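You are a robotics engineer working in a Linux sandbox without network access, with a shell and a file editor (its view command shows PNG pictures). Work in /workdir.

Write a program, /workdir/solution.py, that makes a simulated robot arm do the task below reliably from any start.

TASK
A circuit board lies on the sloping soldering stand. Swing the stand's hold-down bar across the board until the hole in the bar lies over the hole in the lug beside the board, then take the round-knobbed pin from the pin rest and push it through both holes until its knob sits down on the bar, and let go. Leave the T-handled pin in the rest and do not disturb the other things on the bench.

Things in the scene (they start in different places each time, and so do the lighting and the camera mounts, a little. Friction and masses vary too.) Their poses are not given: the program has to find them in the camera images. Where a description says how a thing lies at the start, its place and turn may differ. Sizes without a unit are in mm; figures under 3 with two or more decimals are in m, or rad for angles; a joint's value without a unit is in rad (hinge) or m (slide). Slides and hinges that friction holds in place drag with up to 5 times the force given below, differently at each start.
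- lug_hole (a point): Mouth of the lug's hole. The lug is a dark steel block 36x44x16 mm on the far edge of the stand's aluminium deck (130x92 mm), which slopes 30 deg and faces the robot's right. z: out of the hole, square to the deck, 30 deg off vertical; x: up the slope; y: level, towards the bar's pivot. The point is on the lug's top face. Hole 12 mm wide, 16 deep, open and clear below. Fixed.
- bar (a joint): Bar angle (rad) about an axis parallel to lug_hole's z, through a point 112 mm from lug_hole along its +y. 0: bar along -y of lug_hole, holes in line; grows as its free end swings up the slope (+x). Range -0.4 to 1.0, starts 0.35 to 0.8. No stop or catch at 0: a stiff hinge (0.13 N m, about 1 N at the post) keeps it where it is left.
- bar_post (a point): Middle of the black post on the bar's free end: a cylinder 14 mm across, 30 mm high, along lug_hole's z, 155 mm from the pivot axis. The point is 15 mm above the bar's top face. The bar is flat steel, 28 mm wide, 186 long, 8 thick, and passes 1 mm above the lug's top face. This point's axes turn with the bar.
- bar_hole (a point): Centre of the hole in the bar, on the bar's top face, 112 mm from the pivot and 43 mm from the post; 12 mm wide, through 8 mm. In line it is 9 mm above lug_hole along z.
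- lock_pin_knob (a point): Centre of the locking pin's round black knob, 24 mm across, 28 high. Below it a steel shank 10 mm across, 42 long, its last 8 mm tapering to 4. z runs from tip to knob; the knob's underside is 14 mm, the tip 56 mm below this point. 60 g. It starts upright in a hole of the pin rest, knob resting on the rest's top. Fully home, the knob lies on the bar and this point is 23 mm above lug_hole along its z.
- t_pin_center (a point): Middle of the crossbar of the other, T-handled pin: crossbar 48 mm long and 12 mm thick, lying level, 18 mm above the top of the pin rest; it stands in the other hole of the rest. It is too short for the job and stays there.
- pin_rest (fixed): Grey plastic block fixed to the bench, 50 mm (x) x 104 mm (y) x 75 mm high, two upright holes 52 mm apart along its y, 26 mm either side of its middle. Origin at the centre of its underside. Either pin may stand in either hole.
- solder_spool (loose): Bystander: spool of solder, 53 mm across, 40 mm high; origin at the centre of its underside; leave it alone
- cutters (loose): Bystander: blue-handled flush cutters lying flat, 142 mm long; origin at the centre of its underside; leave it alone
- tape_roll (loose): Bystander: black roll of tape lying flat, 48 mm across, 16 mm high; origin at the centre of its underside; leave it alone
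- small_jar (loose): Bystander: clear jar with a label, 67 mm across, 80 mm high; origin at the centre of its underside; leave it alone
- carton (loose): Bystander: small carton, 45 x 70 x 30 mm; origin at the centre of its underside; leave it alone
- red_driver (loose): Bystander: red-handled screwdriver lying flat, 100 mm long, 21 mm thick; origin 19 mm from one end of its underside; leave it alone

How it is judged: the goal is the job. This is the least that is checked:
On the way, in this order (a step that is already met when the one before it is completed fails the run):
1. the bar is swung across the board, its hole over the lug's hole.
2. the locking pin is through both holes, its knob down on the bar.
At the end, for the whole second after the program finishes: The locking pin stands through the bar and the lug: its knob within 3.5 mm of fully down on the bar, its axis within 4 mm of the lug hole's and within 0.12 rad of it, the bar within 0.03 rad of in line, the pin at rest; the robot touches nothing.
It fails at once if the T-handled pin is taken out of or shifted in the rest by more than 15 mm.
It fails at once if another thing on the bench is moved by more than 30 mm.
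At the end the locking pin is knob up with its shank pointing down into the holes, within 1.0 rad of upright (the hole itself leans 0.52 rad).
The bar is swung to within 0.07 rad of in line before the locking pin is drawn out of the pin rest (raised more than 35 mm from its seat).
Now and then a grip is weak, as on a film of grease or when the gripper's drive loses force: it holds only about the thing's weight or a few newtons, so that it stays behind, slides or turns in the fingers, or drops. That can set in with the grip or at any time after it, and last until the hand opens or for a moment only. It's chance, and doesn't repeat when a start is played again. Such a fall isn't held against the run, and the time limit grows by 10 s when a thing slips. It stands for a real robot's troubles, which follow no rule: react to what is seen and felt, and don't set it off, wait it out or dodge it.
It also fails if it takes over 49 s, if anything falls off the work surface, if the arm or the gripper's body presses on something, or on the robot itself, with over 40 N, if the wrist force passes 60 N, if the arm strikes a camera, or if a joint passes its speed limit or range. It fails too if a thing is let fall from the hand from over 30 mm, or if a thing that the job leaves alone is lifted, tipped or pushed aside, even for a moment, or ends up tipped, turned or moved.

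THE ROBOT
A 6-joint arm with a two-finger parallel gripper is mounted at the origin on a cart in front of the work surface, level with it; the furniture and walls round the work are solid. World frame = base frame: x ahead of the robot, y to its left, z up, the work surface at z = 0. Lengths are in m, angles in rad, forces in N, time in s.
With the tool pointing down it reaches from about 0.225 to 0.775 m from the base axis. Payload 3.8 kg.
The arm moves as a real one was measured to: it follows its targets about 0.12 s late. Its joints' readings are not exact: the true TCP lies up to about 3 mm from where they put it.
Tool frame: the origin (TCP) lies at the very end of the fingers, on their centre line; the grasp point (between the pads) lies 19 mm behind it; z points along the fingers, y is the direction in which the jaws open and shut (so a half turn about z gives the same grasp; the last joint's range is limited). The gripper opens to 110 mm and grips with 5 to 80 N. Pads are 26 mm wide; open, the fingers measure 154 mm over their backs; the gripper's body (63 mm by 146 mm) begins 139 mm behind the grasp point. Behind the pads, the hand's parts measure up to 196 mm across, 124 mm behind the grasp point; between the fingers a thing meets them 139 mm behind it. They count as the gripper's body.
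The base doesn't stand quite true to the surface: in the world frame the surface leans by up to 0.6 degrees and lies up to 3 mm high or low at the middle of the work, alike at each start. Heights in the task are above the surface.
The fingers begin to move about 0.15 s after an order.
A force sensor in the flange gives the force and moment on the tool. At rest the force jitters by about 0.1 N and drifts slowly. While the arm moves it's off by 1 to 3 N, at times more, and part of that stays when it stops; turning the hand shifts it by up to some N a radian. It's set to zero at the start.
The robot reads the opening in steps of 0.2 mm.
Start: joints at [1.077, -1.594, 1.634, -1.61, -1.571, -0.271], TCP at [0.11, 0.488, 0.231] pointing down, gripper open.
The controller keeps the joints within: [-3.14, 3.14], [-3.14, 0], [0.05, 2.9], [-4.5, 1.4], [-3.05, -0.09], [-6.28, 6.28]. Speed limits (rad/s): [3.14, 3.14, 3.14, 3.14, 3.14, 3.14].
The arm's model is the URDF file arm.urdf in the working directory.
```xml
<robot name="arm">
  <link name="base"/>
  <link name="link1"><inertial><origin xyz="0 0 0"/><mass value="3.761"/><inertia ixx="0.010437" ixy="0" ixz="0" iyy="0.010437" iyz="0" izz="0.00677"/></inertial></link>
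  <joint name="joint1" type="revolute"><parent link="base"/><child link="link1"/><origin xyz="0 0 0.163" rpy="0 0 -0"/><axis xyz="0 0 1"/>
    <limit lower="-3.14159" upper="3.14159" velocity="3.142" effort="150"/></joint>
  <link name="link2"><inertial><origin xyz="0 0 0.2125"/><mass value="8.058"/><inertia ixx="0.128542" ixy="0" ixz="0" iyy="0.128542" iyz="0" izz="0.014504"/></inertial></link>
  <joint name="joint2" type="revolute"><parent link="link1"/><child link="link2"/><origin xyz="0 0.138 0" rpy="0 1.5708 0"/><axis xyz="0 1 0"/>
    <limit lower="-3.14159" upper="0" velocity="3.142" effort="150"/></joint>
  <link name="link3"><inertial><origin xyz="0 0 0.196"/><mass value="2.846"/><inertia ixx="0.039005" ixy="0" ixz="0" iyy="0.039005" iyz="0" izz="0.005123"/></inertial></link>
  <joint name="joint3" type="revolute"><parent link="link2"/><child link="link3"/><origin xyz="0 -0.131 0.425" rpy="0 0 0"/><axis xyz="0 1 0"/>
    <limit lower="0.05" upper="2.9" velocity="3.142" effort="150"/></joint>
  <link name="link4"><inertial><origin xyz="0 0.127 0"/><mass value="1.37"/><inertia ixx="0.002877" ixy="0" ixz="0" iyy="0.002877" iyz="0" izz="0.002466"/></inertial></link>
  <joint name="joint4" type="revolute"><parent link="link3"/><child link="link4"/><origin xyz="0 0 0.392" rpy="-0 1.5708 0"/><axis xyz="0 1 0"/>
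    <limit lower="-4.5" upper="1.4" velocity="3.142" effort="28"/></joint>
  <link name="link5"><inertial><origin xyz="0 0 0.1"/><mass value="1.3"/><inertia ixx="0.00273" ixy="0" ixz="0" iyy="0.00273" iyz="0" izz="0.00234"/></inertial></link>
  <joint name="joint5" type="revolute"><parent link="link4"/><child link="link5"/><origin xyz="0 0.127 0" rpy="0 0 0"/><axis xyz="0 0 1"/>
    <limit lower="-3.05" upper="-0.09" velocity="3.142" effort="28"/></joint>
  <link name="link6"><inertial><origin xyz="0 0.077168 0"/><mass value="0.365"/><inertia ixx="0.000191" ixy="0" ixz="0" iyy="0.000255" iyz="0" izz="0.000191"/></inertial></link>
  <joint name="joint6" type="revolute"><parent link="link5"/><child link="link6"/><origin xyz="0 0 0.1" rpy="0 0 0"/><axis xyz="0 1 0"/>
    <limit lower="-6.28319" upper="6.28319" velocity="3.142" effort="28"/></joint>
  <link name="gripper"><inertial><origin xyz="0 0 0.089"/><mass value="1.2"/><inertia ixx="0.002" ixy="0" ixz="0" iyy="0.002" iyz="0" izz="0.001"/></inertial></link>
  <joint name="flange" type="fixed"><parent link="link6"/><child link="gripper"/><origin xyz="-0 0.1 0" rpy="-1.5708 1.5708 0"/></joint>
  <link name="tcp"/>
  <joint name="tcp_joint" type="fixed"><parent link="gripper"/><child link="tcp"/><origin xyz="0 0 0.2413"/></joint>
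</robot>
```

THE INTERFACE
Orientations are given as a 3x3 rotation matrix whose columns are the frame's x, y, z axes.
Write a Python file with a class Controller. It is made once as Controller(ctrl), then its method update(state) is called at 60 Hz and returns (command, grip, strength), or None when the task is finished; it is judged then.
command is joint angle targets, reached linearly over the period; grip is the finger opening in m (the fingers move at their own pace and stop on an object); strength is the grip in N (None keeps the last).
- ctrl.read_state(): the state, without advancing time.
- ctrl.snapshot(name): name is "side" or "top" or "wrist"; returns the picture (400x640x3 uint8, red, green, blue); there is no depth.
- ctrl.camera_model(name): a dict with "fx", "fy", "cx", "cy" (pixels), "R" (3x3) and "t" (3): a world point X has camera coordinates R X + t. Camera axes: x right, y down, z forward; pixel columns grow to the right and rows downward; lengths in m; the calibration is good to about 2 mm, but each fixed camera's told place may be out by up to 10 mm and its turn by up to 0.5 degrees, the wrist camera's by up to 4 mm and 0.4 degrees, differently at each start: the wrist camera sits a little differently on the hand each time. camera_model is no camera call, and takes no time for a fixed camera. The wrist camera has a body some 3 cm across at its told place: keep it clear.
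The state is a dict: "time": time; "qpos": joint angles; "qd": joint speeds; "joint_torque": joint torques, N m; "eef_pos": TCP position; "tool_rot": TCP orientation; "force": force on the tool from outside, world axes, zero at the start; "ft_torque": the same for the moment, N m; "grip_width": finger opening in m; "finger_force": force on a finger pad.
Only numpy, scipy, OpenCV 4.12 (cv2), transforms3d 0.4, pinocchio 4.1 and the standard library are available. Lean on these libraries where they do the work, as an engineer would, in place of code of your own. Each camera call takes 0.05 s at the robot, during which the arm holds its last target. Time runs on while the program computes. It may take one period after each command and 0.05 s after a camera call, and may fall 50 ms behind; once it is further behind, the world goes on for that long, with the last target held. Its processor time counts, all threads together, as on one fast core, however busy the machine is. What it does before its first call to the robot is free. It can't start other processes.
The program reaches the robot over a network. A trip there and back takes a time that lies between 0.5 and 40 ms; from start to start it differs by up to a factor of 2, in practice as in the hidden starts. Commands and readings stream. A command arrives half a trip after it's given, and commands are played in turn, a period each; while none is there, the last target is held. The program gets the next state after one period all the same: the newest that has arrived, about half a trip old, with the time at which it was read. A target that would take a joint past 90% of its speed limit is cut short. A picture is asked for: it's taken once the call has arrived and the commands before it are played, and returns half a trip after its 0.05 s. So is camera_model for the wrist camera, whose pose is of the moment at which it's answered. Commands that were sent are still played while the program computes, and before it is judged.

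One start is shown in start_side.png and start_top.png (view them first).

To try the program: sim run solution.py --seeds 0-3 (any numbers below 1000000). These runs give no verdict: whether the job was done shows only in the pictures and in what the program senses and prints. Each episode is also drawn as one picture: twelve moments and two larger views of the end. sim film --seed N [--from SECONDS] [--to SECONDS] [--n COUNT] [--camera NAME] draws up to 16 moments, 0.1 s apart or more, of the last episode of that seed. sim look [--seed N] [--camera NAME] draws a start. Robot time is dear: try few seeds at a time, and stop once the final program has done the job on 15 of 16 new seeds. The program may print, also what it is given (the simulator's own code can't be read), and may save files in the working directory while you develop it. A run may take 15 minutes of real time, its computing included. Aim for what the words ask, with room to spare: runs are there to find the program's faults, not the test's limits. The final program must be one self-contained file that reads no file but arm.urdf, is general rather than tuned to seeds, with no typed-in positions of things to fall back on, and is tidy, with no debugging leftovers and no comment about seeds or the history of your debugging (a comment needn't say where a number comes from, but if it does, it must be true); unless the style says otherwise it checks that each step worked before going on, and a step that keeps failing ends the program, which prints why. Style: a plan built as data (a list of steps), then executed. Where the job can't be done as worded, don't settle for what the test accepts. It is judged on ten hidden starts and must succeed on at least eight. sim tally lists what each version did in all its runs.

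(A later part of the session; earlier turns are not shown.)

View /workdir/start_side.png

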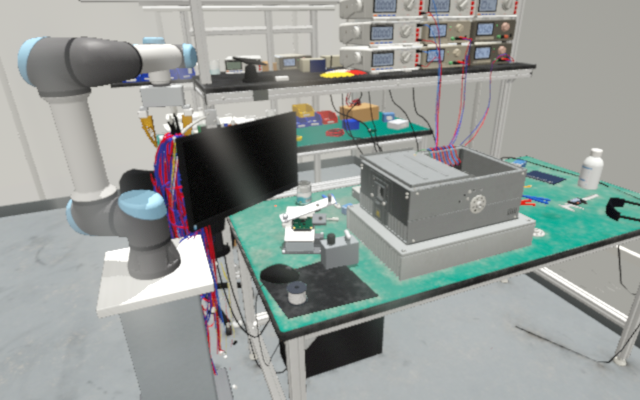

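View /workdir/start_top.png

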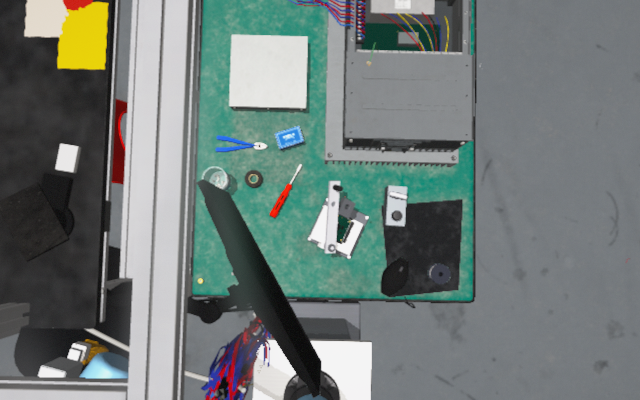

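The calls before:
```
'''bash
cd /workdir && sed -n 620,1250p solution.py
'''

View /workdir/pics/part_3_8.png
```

```text

    def grip(self):
        yield from self.set_fingers(0)
        self.gripping = True
        yield

    def follow(self, path, seconds, force_limit=15.0):
        """Take the joints along path(0..1); if the hand meets more than force_limit, back off and give up."""
        bias, trail = self.force, [self.q]
        for u in np.linspace(0, 1, round(seconds / PERIOD) + 1)[1:]:
            self.q = path(u * u * (3 - 2 * u))
            trail.append(self.q)
            yield
            bias += (self.force - bias) * PERIOD / 0.7      # the sensor's zero shifts as the hand turns
            force = norm(self.force - bias)
            if force > force_limit:
                for self.q in trail[:-25:-1]:
                    yield
                yield from self.settle()
                raise Trouble(f"the hand ran into something ({force:.0f} N)")

    def trace(self, poses, seconds, force_limit=15.0):
        """Take the tool along poses(0..1)."""
        yield from self.follow(lambda share: self.joints(poses(share), self.q), seconds, force_limit)

    def move(self, goal, speed=0.1):
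        """A short straight move."""
        start = self.target
        distance, angle = norm(goal[:3, 3] - start[:3, 3]), norm(pin.log3(goal[:3, :3] @ start[:3, :3].T))
        yield from self.trace(lambda share: between(start, goal, share), 0.25 + max(distance / speed, angle / 0.8))

    def travel(self, goal, things, speed=0.25):
        """A long move to the joint angles `goal`, round the furniture and the things; ends at rest."""
        path = self.kinematics.route(self.q, goal, things)
        stations = path(np.linspace(0, 1, 9))
        distance = norm(np.diff([self.kinematics.pose(q)[:3, 3] for q in stations], axis=0), axis=1).sum()
        angle = np.abs(np.diff(stations, axis=0)).max() * (len(stations) - 1)
        yield from self.follow(path, 0.3 + max(distance / speed, angle / 1.2))
        yield from self.settle()

    def go(self, T, things, speed=0.25):
        yield from self.travel(self.joints(T, ABOVE_BENCH), things, speed)

    def push(self, direction, distance, speed, stop_force, bias):
        """Advance slowly, giving way to sideways forces, until something resists with stop_force.
        Returns whether something did."""
        T = self.target
        for _ in range(round(distance / speed / PERIOD)):
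            force = self.force - bias
            resistance = -force @ direction
            if resistance > stop_force:
                return True
            sideways = force + resistance * direction
            give = sideways * max(0, 1 - 2.5 / max(norm(sideways), 1e-6)) * 0.3 * MM
            T[:3, 3] += (direction * speed / (1 + max(0, norm(force) - 5) / 3) + give) * PERIOD
            self.q = self.joints(T, self.q)
            yield
        return False


# --------------------------------------------------------------------------------------------- job

POST_OPENING = 0.034        # the fingers straddle the post without gripping it
KNOB_OPENING = 0.04
GRIP_HEIGHT = 0.008         # of the finger tips above the face that the post or the knob stands on
ABOVE_POST = 0.05
LOOK_HEIGHT = 0.08
CARRY_GAP = 0.05            # under the pin's tip, when it leaves the rest and when it reaches the bar
ASIDE = 0.03                # the carry ends this far down the slope from the hole
AIM_GAP = 0.008             # under the tip, when the slow push begins
KNOB_CLEAR = 0.055          # how far the hand draws back from the seated knob
ENTRY_DEPTH = 0.018         # takes the tip through the bar and into the lug
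DOWN = np.array([0.0, 0.0, -1.0])

# Angles between the hand and the pin's axis: for an upright pin, and the most that can still be inserted.
UPRIGHT_TILTS, LYING_TILTS = (0.15, 0.25, 0.35), (0.7, 0.8, 0.9)

STAND_SPREAD = (0.01, 0.01, 0.005, 0.05, 0.008, 0.008, 0.1)
REST_SPREAD = (0.01, 0.01, 0.006, 0.1, 0.008, 0.008, 0.001, 0.001)
LYING_SPREAD = (0.005, 0.005, 0.002, 0.15, 0.1)
SLIDES, TURNS = np.arange(-0.022, 0.023, 0.002), np.linspace(-0.5, 0.5, 21)

# The part of the bench that the top camera searches.
WORK_AREA = np.array(list(product((0.3, 0.75), (-0.4, 0.25), (0.0,))))


class Job:
    """What is known about the scene, and the actions and checks that PLAN is made of."""

    def __init__(self, robot):
        self.robot, self.kinematics = robot, robot.kinematics
        self.first_view = None      # the top camera's picture of the start
        self.top_error = None       # where the top camera puts a thing, less where the arm finds it
        self.stand = self.rest = self.lying = None
        self.post_hand = None       # the tool's turn on the post
        self.lag = 0.0              # how far the bar stays behind where a push should put it
        self.pick = None            # the tool's pose for gripping the pin
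        self.held = None            # the pin's pose in the tool frame
        self.roll = None            # the hand's turn about the pin at the stand; None if it can't insert
        self.unloaded = None        # the force reading before the pin meets the bar
        self.proud = None           # how far the pin, let go, stands above its seat
        self.false_leads = []       # places where the fallen pin was looked for in vain

    def things(self):
        """The stand and the pin rest, as obstacles."""
        lug = lug_frame(self.stand)
        base = frame((*self.stand[:2], 0)) @ yaw(self.stand[3] + np.pi / 2)
        return [KeepOut(base, (-0.07, -0.01, 0), (0.06, 0.122, 0.018), 3),
                KeepOut(lug, (-0.075, 0.02, -0.07), (0.056, 0.125, 0), 3),
                KeepOut(bar_frame(self.stand, self.stand[6]), (-0.018, -0.171, -0.016), (0.018, 0.015, 0.015), 3),
                KeepOut(bar_frame(self.stand, self.stand[6]), (-0.007, -0.162, 0), (0.007, -0.148, 0.039), 3),
                KeepOut(rest_frame(self.rest), (-0.025, -0.052, -0.075), (0.025, 0.052, 0.028), 3)]

    # Getting there

    def survey(self):
        self.robot.calibrate_wrist_camera()
        view = self.first_view = self.robot.top_view()
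        x, y, _ = WORK_AREA.mean(0)
        span = np.ptp(view.project(WORK_AREA), axis=0).astype(int) // 2 - 15
        guesses = [(x, y, LUG_HEIGHT, bearing, 0, 0, 0.57) for bearing in np.arange(-1.1, 0.3, 0.15)]
        stand, _ = view.search(stand_parts, guesses, span, MAT)
        guesses = [(*stand[:3], stand[3] + turn, 0, 0, angle)
                   for turn in np.linspace(-0.15, 0.15, 7) for angle in np.linspace(0.37, 0.78, 6)]
        stand, score = view.search(stand_parts, guesses, (6, 6), MAT)
        require(score > 0.4, "the top camera does not show the stand")
        self.stand, _ = view.fit(stand_parts, stand, (0.01, 0.01, 0.001, 0.1, 0.002, 0.002, 0.1), reaches=(3, 2, 1.5))
        # The pin rest is looked for on the side that the deck faces.
        side = (WORK_AREA[:, 1].min() + self.stand[1] - 0.06) / 2
        span[0] = np.ptp(view.project([(x, side, 0), (x, WORK_AREA[:, 1].min(), 0)])[:, 0])
        guesses = [(x, side, REST_HEIGHT, end + turn, 0, 0, 0, 0)
                   for end in (-np.pi / 2, np.pi / 2) for turn in np.linspace(-0.45, 0.45, 7)]
        self.rest, score = view.search(rest_parts, guesses, span, MAT_OR_PAD)
        require(score > 0.4, "the top camera does not show the pin rest")
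        yield

    def cross(self):
        yield from self.robot.follow(spline([self.robot.q, *CROSSING]), 3.8, force_limit=25)

    # The bar

    def over_post(self, angle, height):
        return bar_frame(self.stand, angle) @ frame((0, -PIVOT_TO_POST, BAR_TOP + height))

    def measure_stand(self, view, guess=None):
        level = (self.stand if guess is None else guess) * (1, 1, 1, 1, 0, 0, 1)
        stand, share = view.fit(stand_parts, level, STAND_SPREAD)
        require(share > 0.55, f"the stand is not where it was expected ({share:.0%} of its edges found)")
        self.stand = stand

    def find_stand(self):
        stations = [self.over_post(*at) for at in product(np.linspace(0, self.stand[6], 3), (GRIP_HEIGHT, LOOK_HEIGHT))]

        def hand(roll, tilt):
            return yaw(roll - np.pi / 2) @ grasp(tilt)

        def merit(option):
            roll, tilt = option
            return self.kinematics.room([T @ hand(roll, tilt) for T in stations]) - 0.01 * (abs(roll) + abs(tilt - 0.1))

        option, _ = best_of(product((-0.4, -0.2, 0, 0.2, 0.4), (0, 0.1, 0.2, 0.3)), merit)
        self.post_hand = hand(*option)
        self.robot.opening = POST_OPENING
        yield from self.robot.go(self.over_post(self.stand[6], LOOK_HEIGHT + 0.015) @ self.post_hand, self.things())
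        view, rough = self.robot.wrist_view(), self.stand
        guesses = [rough + (0, 0, 0, turn, 0, 0, swing) for turn in (-0.04, 0, 0.04) for swing in (-0.06, 0, 0.06)]
        self.measure_stand(view, view.search(stand_parts, guesses, (35, 35), MAT)[0])
        if self.top_error is None:
            self.top_error = (rough - self.stand)[:3] * (1, 1, 0)

    def hand_angle(self):
        """Where the hand is on the post's arc."""
        x, y, _ = place(inv(bar_frame(self.stand, 0)), self.robot.target[:3, 3])
        return np.arctan2(x, -y)

    def straddle_post(self):
        yield from self.robot.move(self.over_post(self.stand[6], ABOVE_POST) @ self.post_hand, speed=0.2)
        yield from self.robot.move(self.over_post(self.stand[6], GRIP_HEIGHT) @ self.post_hand, speed=0.07)

    def swing_bar(self):
        """Push the post round with the inside of one finger, allowing for how far it lagged the last push."""
        play = (POST_OPENING / 2 + PAD_GIVE - POST_RADIUS) / abs(self.post_hand[0, 1]) / PIVOT_TO_POST
        lead = np.copysign(play, self.stand[6])
        start, end = self.hand_angle(), -lead - self.lag
        yield from self.robot.trace(lambda s: self.over_post(start + s * (end - start), GRIP_HEIGHT) @ self.post_hand,
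                                    0.4 + 2.4 * abs(end - start), force_limit=20)
        yield from self.robot.settle()
        view = self.robot.wrist_view()
        guesses = [np.r_[self.stand[:6], angle] for angle in np.arange(-0.1, max(self.stand[6], 0) + 0.1, 0.02)]
        self.measure_stand(view, best_of(guesses, lambda stand: view.agreement(stand_parts(stand)))[0])
        self.lag = np.clip(self.stand[6] - self.hand_angle() - lead, -0.03, 0.03)

    def check_swing(self, tolerance=0.006):
        require(abs(self.stand[6]) < tolerance, f"the bar is {self.stand[6]:.3f} rad out of line")

    def leave_post(self):
        yield from self.robot.move(self.over_post(self.stand[6], GRIP_HEIGHT + 0.003) @ self.post_hand, speed=0.2)
        yield from self.robot.move(self.over_post(self.stand[6], ABOVE_POST) @ self.post_hand, speed=0.2)
        yield from self.robot.settle()

    def check_bar(self):
        self.measure_stand(self.robot.wrist_view())
        self.check_swing(tolerance=0.012)

    # Taking the pin from the rest

    def seat(self, gap=0.0, aside=0.0, roll=0.0):
        """The pose of the pin in the stand, or with its knob a gap above the bar and aside down the slope."""
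        return lug_frame(self.stand) @ frame((-aside, 0, BAR_TOP + gap)) @ yaw(roll - np.pi / 2)

    def best_roll(self, hand, rolls):
        """The turn about the pin that gives most room at the stand to a hand so placed on the pin."""
        stations = ((0, 0), (KNOB_CLEAR, 0), (SHANK_LENGTH + CARRY_GAP, ASIDE))
        return best_of(rolls, lambda roll: self.kinematics.room(
            [self.seat(*at, roll) @ hand for at in stations]) - 0.01 * abs(roll - np.mean(rolls)))

    def rest_grip(self, roll, tilt):
        """The tool's pose on the knob in the rest, jaws across the rest and camera towards the robot."""
        return pin_in_rest(self.rest) @ yaw(roll) @ up(GRIP_HEIGHT) @ grasp(tilt)

    def find_pin(self):
        options = []
        for tilt in UPRIGHT_TILTS:
            pick_roll, pick_room = best_of(np.linspace(-0.3, 0.3, 5), lambda roll: self.kinematics.room(
                [up(height) @ self.rest_grip(roll, tilt) for height in (0, LOOK_HEIGHT)]) - 0.01 * abs(roll))
            roll, room = self.best_roll(up(GRIP_HEIGHT) @ grasp(tilt), np.linspace(-1.2, 1.2, 9))
            options.append((min(pick_room, room) + 0.03 * tilt, tilt, pick_roll, roll))
        _, tilt, pick_roll, self.roll = max(options)
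        self.robot.opening = KNOB_OPENING
        yield from self.robot.go(up(LOOK_HEIGHT) @ self.rest_grip(pick_roll, tilt), self.things())
        view = self.robot.wrist_view()
        guesses = [self.rest + (0, 0, 0, turn, 0, 0, 0, 0) for turn in (-0.08, 0, 0.08)]
        rest, _ = view.search(rest_parts, guesses, (35, 35), MAT_OR_PAD)
        rest, share = view.fit(rest_parts, rest * (1, 1, 1, 1, 0, 0, 0, 0), REST_SPREAD)
        require(share > 0.5, f"the pin rest is not where it was expected ({share:.0%} of its edges found)")
        knob = view.region(place(pin_in_rest(rest), KNOB.corners))
        require(np.median(view.features()[knob, 1]) < -0.45, "the pin is not in the rest", PinLost)
        self.rest = rest
        self.pick = self.rest_grip(pick_roll, tilt)

    def grip_pin(self):
        yield from self.robot.move(up(0.03) @ self.pick, speed=0.2)
        yield from self.robot.move(self.pick, speed=0.06)
        yield from self.robot.settle()
        yield from self.robot.grip()
        self.check_held()
        # The pin still sits in the rest, so its height is known and a picture shows the rest of its place.
        tool, gripped = self.robot.pose, between_pads(inv(self.pick) @ pin_in_rest(self.rest))

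        def knob(shift):
            return [(KNOB, tool @ gripped @ frame((*shift, 0)))]

        shift, _ = self.robot.wrist_view().fit(knob, (0, 0), (0.002, 0.001))
        self.held = gripped @ frame((*shift, 0))

    def holding(self):
        return KNOB_RADIUS < self.robot.width < 2 * KNOB_RADIUS + 0.002

    def check_held(self):
        require(self.holding(), "the knob is not between the fingers", PinLost)

    def check_grip(self):
        self.check_held()
        require(self.robot.strength == GRIP_FORCE, "the grip has gone weak")

    def measure_held(self, view, turns=None):
        """Update the pin's pose in the hand, if the picture shows that it has moved. Returns how far it slid."""
        self.check_held()
        tool = self.robot.pose
        seen = measure_pin(view, tool @ self.held, SLIDES, turns)
        require(seen is not None, "the knob is not seen in the hand")
        slip = inv(tool @ self.held) @ seen
        if norm(place(slip, (0, 0, -SHANK_LENGTH)) - (0, 0, -SHANK_LENGTH)) > 0.0015:
            self.held = self.held @ slip
        return slip[2, 3]

    def draw_pin(self):
        """Raise the pin by half its shank, so that it is still in its hole if it does not follow."""
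        yield from self.robot.move(up(SHANK_LENGTH / 2) @ self.pick, speed=0.06)
        yield from self.robot.settle()

    def check_draw(self):
        self.check_grip()
        slide = self.measure_held(self.robot.wrist_view())
< truncated lines 285-298 >
        yield from self.robot.move(up(SHANK_LENGTH + CARRY_GAP) @ self.pick, speed=0.12)

    # Putting it in the stand

    def at_stand(self, tip_gap, aside=0.0):
        """The tool's pose that puts the pin's tip a gap above the bar's hole, or aside down the slope."""
        return self.seat(SHANK_LENGTH + tip_gap, aside, self.roll) @ inv(self.held)

    def depth(self):
        """How far the pin's tip is below the bar's top."""
        return -place(inv(self.seat()) @ self.robot.pose @ self.held, (0, 0, -SHANK_LENGTH))[2]

    def carry_pin(self):
        """Stop beside the bar, where the bright shank shows against the bench, and measure pin and hole."""
        yield from self.robot.go(self.at_stand(CARRY_GAP, ASIDE), self.things(), speed=0.2)
        view = self.robot.wrist_view()
        self.measure_held(view, TURNS)
        view.cover(view.hidden, place(self.robot.pose @ self.held, np.vstack([KNOB.corners, SHANK.corners])))
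        self.measure_stand(view)

    def enter_holes(self):
        self.unloaded = self.robot.force
        yield from self.robot.move(self.at_stand(AIM_GAP))
        self.check_held()
        yield from self.robot.push(-self.seat()[:3, 2], AIM_GAP + ENTRY_DEPTH, 0.018, 7, self.unloaded)
        yield from self.robot.settle()

    def check_entry(self):
        self.measure_held(self.robot.wrist_view())
        require(self.depth() > ENTRY_DEPTH - 0.008, "the pin's tip missed the hole")

    def back_off(self):
        """A tip that is stopped by the bar lies on it, which tells how far the pin is from the camera."""
        tool, normal = self.robot.pose, self.seat()[:3, 2]
        if (self.robot.force - self.unloaded) @ normal > 3:
            sight = place(tool @ self.held, (0, 0, -SHANK_LENGTH)) - (tool @ self.robot.mount)[:3, 3]
            shift = sight * self.depth() / (sight @ normal)
            self.held = inv(tool) @ frame(shift * min(1, 0.008 / max(norm(shift), 1e-6))) @ tool @ self.held
        yield from self.robot.move(frame(normal * (ENTRY_DEPTH + 2 * AIM_GAP)) @ self.robot.target, speed=0.06)

    def push_home(self):
        axis, left = -self.seat()[:3, 2], SHANK_LENGTH - self.depth()
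        stopped = yield from self.robot.push(axis, left - 0.003, 0.02, 10, self.unloaded)
        if not stopped:
            stopped = yield from self.robot.push(axis, 0.01, 0.006, 5, self.unloaded)
        yield from self.robot.settle()
        require(stopped, "the knob was not felt to meet the bar")

    def check_home(self):
        left = SHANK_LENGTH - self.depth()
        require(left < 0.004, f"the pin stuck {left / MM:.0f} mm short of its seat")

    def let_go(self):
        yield from self.robot.set_fingers(KNOB_OPENING - 0.004)
        yield from self.robot.move(frame(self.seat()[:3, 2] * KNOB_CLEAR) @ self.robot.target)
        yield from self.robot.settle()

    def check_seat(self):
        view = self.robot.wrist_view()
        self.measure_stand(view)
        # A free pin slides down the slope by the play in the holes.
        seated = self.seat(aside=0.001)
        seen = measure_pin(view, seated, np.arange(0, SHANK_LENGTH, 0.002))
        require(seen is not None, "the pin is not in the stand", PinLost)
        self.proud = (inv(seated) @ seen)[2, 3]
        require(self.proud < 0.0025, f"the knob stands {self.proud / MM:.0f} mm above the bar")
        self.check_swing(tolerance=0.03)

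    def press_knob(self):
        def on_knob(gap):
            return lug_frame(self.stand) @ up(BAR_TOP + self.proud + KNOB_HEIGHT + gap) @ self.post_hand

        self.robot.opening = 0
        yield from self.robot.go(on_knob(0.04), self.things())
        yield from self.robot.move(on_knob(0.008))
        yield from self.robot.settle()
        yield from self.robot.push(-self.seat()[:3, 2], self.proud + 0.015, 0.012, 12, self.robot.force)

    # Rescuing a fallen pin

    def spot_pin(self):
        """Stand back and find what is new on the bench: less green or much brighter than at the start."""
        self.robot.opening = KNOB_OPENING
        yield from self.robot.move(up(0.05) @ self.robot.target, speed=0.2)
        yield from self.robot.travel(STOOD_BACK, self.things(), speed=0.35)
        view = self.robot.top_view()
        change = view.features() - self.first_view.features()
        new = (change[..., 0] < -0.45) & self.first_view.mat() | (change[..., 1] > 0.8) & ~view.mat()
        margin = np.array(list(product((-0.008, 0.008), (-0.008, 0.008), (0,)))) + self.top_error
        explained = [place(T, solid.corners) for solid, T in stand_parts(self.stand)[len(STAND):] if solid.shade]
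        explained += [place(rest_frame(self.rest), np.c_[REST.corners[:, :2], REST.corners[:, 2] / -3])]
        explained += [circle(0.03, 0) + lead for lead in self.false_leads]
        new &= view.region(WORK_AREA) & ~view.region(*[(body[:, None] + margin).reshape(-1, 3) for body in explained])
        _, count, _, pixel = cv2.minMaxLoc(cv2.GaussianBlur(new.astype(np.float32), (0, 0), 5))
        require(count > 0.05, "the pin is nowhere to be seen on the bench")
        x, y, _ = view.point_at(np.array(pixel), KNOB_RADIUS) - self.top_error
        self.lying = np.array([x, y, self.stand[2] - LUG_HEIGHT, 0, 0.1])

    def inspect_pin(self):
        spot, things = self.lying[:3], self.things()
        views = [frame(spot) @ yaw(turn) @ grasp(tilt) @ frame((0.015, 0, -0.15))
                 for tilt in (0, 0.2, -0.2, 0.4) for turn in (0, -0.8, 0.8)]
        yield from self.robot.go(best_of(views, lambda T: self.kinematics.room([T], things))[0], things, speed=0.35)
        view = self.robot.wrist_view()
        fits = []
        for bearings in np.linspace(-np.pi, np.pi, 32, endpoint=False).reshape(4, -1):
            rough, score = view.search(lying_parts, [(*spot, bearing, 0.1) for bearing in bearings], (40, 40), MAT_OR_PAD)
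            lying, share = view.fit(lying_parts, rough, LYING_SPREAD)
            fits.append((share + score, share, lying))
        _, share, lying = max(fits, key=lambda fit: fit[0])
        if share < 0.6:
            self.false_leads.append(spot)
        require(share >= 0.6, "what lies there is not the pin", PinLost)
        self.lying = lying
        # The fingers come down on either side of the knob, onto the mat or the dark pad.
        beside = [place(pin_on_bench(lying), list(product((KNOB_RADIUS,), (side * 0.02, side * 0.027), (0.002, 0.026))))
                  for side in (1, -1)]
        bare = view.mat() | (view.features()[..., 1] < -0.4) | view.region(place(pin_on_bench(lying), KNOB.corners))
        require(bare[view.region(*beside)].mean() > 0.85, "the pin lies too close to something else", DeadEnd)

    def bench_grip(self, lying, tilt, half_turn=0.0):
        """The tool's pose with the finger tips beside the lying pin's knob, just above the bench."""
        T = pin_on_bench(lying) @ up(KNOB_HEIGHT / 2) @ grasp(tilt) @ yaw(half_turn)
        T[2, 3] = lying[2] + PAD_HALF_WIDTH * abs(T[2, 0]) + 0.001
        return T

    def bench_room(self, grip):
        return self.kinematics.room([up(height) @ grip for height in (0, 0.06, 0.13)], self.things())

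    def slanted_grips(self):
        """For each tilt on a lying pin, the best roll at the stand and the room that it leaves."""
        return {tilt: self.best_roll(up(KNOB_HEIGHT / 2) @ grasp(tilt), np.linspace(-2.2, -0.6, 11))
                for tilt in LYING_TILTS}

    def pick_up_pin(self):
        """Grip at a slant if there is room for it, as only then can the pin be inserted; else upright."""
        robot, at_stand = self.robot, self.slanted_grips()
        tilt, room = best_of(LYING_TILTS, lambda tilt: min(
            self.bench_room(self.bench_grip(self.lying, tilt)), at_stand[tilt][1]))
        self.pick, self.roll = self.bench_grip(self.lying, tilt), at_stand[tilt][0]
        if room < 0.008:
            grips = [self.bench_grip(self.lying, np.pi / 2 - self.lying[4] + lean, half_turn)
                     for lean in (0, -0.25, 0.25, -0.5, 0.5) for half_turn in (0, np.pi)]
            (self.pick, room), self.roll = best_of(grips, lambda T: min(self.bench_room(T), 0.02)), None
        require(room > 0.003, "there is no room for the hand where the pin lies", DeadEnd)
        yield from robot.go(up(0.13) @ self.pick, self.things(), speed=0.35)
        yield from robot.move(up(0.007) @ self.pick, speed=0.15)
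        yield from robot.settle()
        require((yield from robot.push(DOWN, 0.015, 0.01, 4, robot.force)), "the fingers did not find the bench")
        tool = robot.pose
        self.lying[2] = tool[2, 3] - PAD_HALF_WIDTH * abs(tool[2, 0])
        yield from robot.move(up(0.001) @ tool)
        yield from robot.settle()
        self.lying, _ = robot.wrist_view().fit(lying_parts, self.lying, (0.003, 0.003, 0.0003, 0.03, 0.03))
        yield from robot.grip()
        self.held = between_pads(inv(robot.pose) @ pin_on_bench(self.lying))
        yield from robot.move(up(0.13) @ self.pick, speed=0.15)

    def turn_pin(self):
        """Lay the pin down on bare mat, turned so that there is room to grip it at a slant."""
        robot, things = self.robot, self.things()
        bare = cv2.erode(self.first_view.mat().astype(np.uint8), cv2.getStructuringElement(cv2.MORPH_ELLIPSE, (37, 37)))
        tilt, _ = best_of(self.slanted_grips().items(), lambda item: min(item[1][1], 0.02) + 0.01 * item[0])[0]
        options = []
        for x, y in product(*[np.arange(low, high, 0.03) for low, high in zip(WORK_AREA[0, :2], WORK_AREA[-1, :2])]):
            u, v = self.first_view.project([(x, y, 0) + self.top_error])[0].astype(int)
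            if bare[v, u]:
                options += [np.array([x, y, *self.lying[2:]]) + (0, 0, 0, turn, 0) for turn in np.arange(0, 6.2, 0.4)]
        require(options, "there is no bare place to lay the pin down", DeadEnd)

        def tool(lying):
            return pin_on_bench(lying) @ inv(pin_on_bench(self.lying)) @ self.pick

        options.sort(key=lambda lying: -self.kinematics.room([self.bench_grip(lying, tilt)], things))
        lying, room = best_of(options[:60], lambda lying: min(
            self.bench_room(self.bench_grip(lying, tilt)), self.bench_room(tool(lying))))
        require(room > 0.008, "there is no place to lay the pin down with room to grip it", DeadEnd)
        yield from robot.go(up(0.13) @ tool(lying), things)
        self.check_held()
        yield from robot.move(up(0.006) @ tool(lying), speed=0.15)
        yield from robot.settle()
        yield from robot.push(DOWN, 0.012, 0.01, 4, robot.force)
        yield from robot.set_fingers(KNOB_OPENING)
        yield from robot.move(up(0.13) @ tool(lying), speed=0.2)
        self.lying = lying


# -------------------------------------------------------------------------------------------- plan

@dataclass
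class Step:
    """`action` moves the robot and `check` tests the result; either may raise Trouble. The other
    fields name where the plan goes on: after success (by default with the next step), after Trouble
    (by default with this step again) and after PinLost (by default as after Trouble)."""
    name: str
    action: Callable
    check: Optional[Callable] = None
    then: Optional[str] = None
    on_trouble: Optional[str] = None
    on_pin_lost: Optional[str] = None
    only_if: Optional[Callable] = None
    tries: int = 3


FINISHED = "finished"

PLAN = [
    Step("survey the bench", Job.survey),
    Step("cross over the monitor", Job.cross, tries=1),
    Step("find the stand", Job.find_stand),
    Step("straddle the post", Job.straddle_post, on_trouble="find the stand"),
    Step("swing the bar", Job.swing_bar, Job.check_swing, tries=6),
    Step("leave the post", Job.leave_post, Job.check_bar, on_trouble="straddle the post"),
    Step("find the pin", Job.find_pin, on_pin_lost="spot the fallen pin"),
    Step("grip the pin", Job.grip_pin, Job.check_grip, on_trouble="put the pin back"),
    Step("draw the pin", Job.draw_pin, Job.check_draw, on_trouble="put the pin back", tries=4),
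    Step("lift the pin", Job.lift_pin, Job.check_grip, on_trouble="put the pin back", on_pin_lost="find the pin"),
    Step("carry the pin", Job.carry_pin, on_pin_lost="spot the fallen pin"),
    Step("enter the holes", Job.enter_holes, Job.check_entry, on_trouble="back off", on_pin_lost="let go", tries=4),
    Step("push the pin home", Job.push_home, Job.check_home, on_trouble="let go"),
    Step("let go", Job.let_go, Job.check_seat, then=FINISHED, on_trouble="press the knob",
         on_pin_lost="spot the fallen pin"),

    # Remedies
    Step("put the pin back", Job.put_pin_back, then="find the pin"),
    Step("back off", Job.back_off, then="carry the pin"),
    Step("press the knob", Job.press_knob, then="let go"),
    Step("spot the fallen pin", Job.spot_pin, tries=2),
    Step("inspect the fallen pin", Job.inspect_pin, on_pin_lost="spot the fallen pin"),
    Step("pick up the fallen pin", Job.pick_up_pin, Job.check_held, on_trouble="spot the fallen pin"),
    Step("turn the fallen pin", Job.turn_pin, then="inspect the fallen pin", on_pin_lost="spot the fallen pin",
         only_if=lambda job: job.roll is None, tries=2),
    Step("carry the rescued pin", Job.carry_pin, then="enter the holes", on_pin_lost="spot the fallen pin"),
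]


class Controller:
    def __init__(self, ctrl):
        self.robot = Robot(ctrl)
        self.job = Job(self.robot)
        self.periods = self.execute(PLAN)

    def say(self, text):
        print(f"{self.robot.state['time']:5.1f} s  {text}")

    def execute(self, plan):
        """Run the plan, yielding once per control period."""
        names = [step.name for step in plan] + [FINISHED]
        failures, index = Counter(), 0
        while index < len(plan):
            step, following = plan[index], names[index + 1]
            if step.only_if is None or step.only_if(self.job):
                try:
                    yield from step.action(self.job)
                    if step.check:
                        step.check(self.job)
                    following = step.then or following
                except Trouble as trouble:
                    failures[step.name] += 1
                    self.say(f"{step.name}: {trouble}")
                    if isinstance(trouble, DeadEnd) or failures[step.name] >= step.tries:
                        self.say(f"giving up on '{step.name}' after {failures[step.name]} failed tries")
                        return
                    following = isinstance(trouble, PinLost) and step.on_pin_lost or step.on_trouble or step.name
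            index = names.index(following)
        self.say(f"done: knob {self.job.proud / MM:.1f} mm above its seat, bar {self.job.stand[6]:.3f} rad out of line")

    def update(self, state):
        self.robot.sense(state)
        try:
            next(self.periods)
        except StopIteration:
            return None
        return self.robot.q, self.robot.opening, self.robot.strength
```

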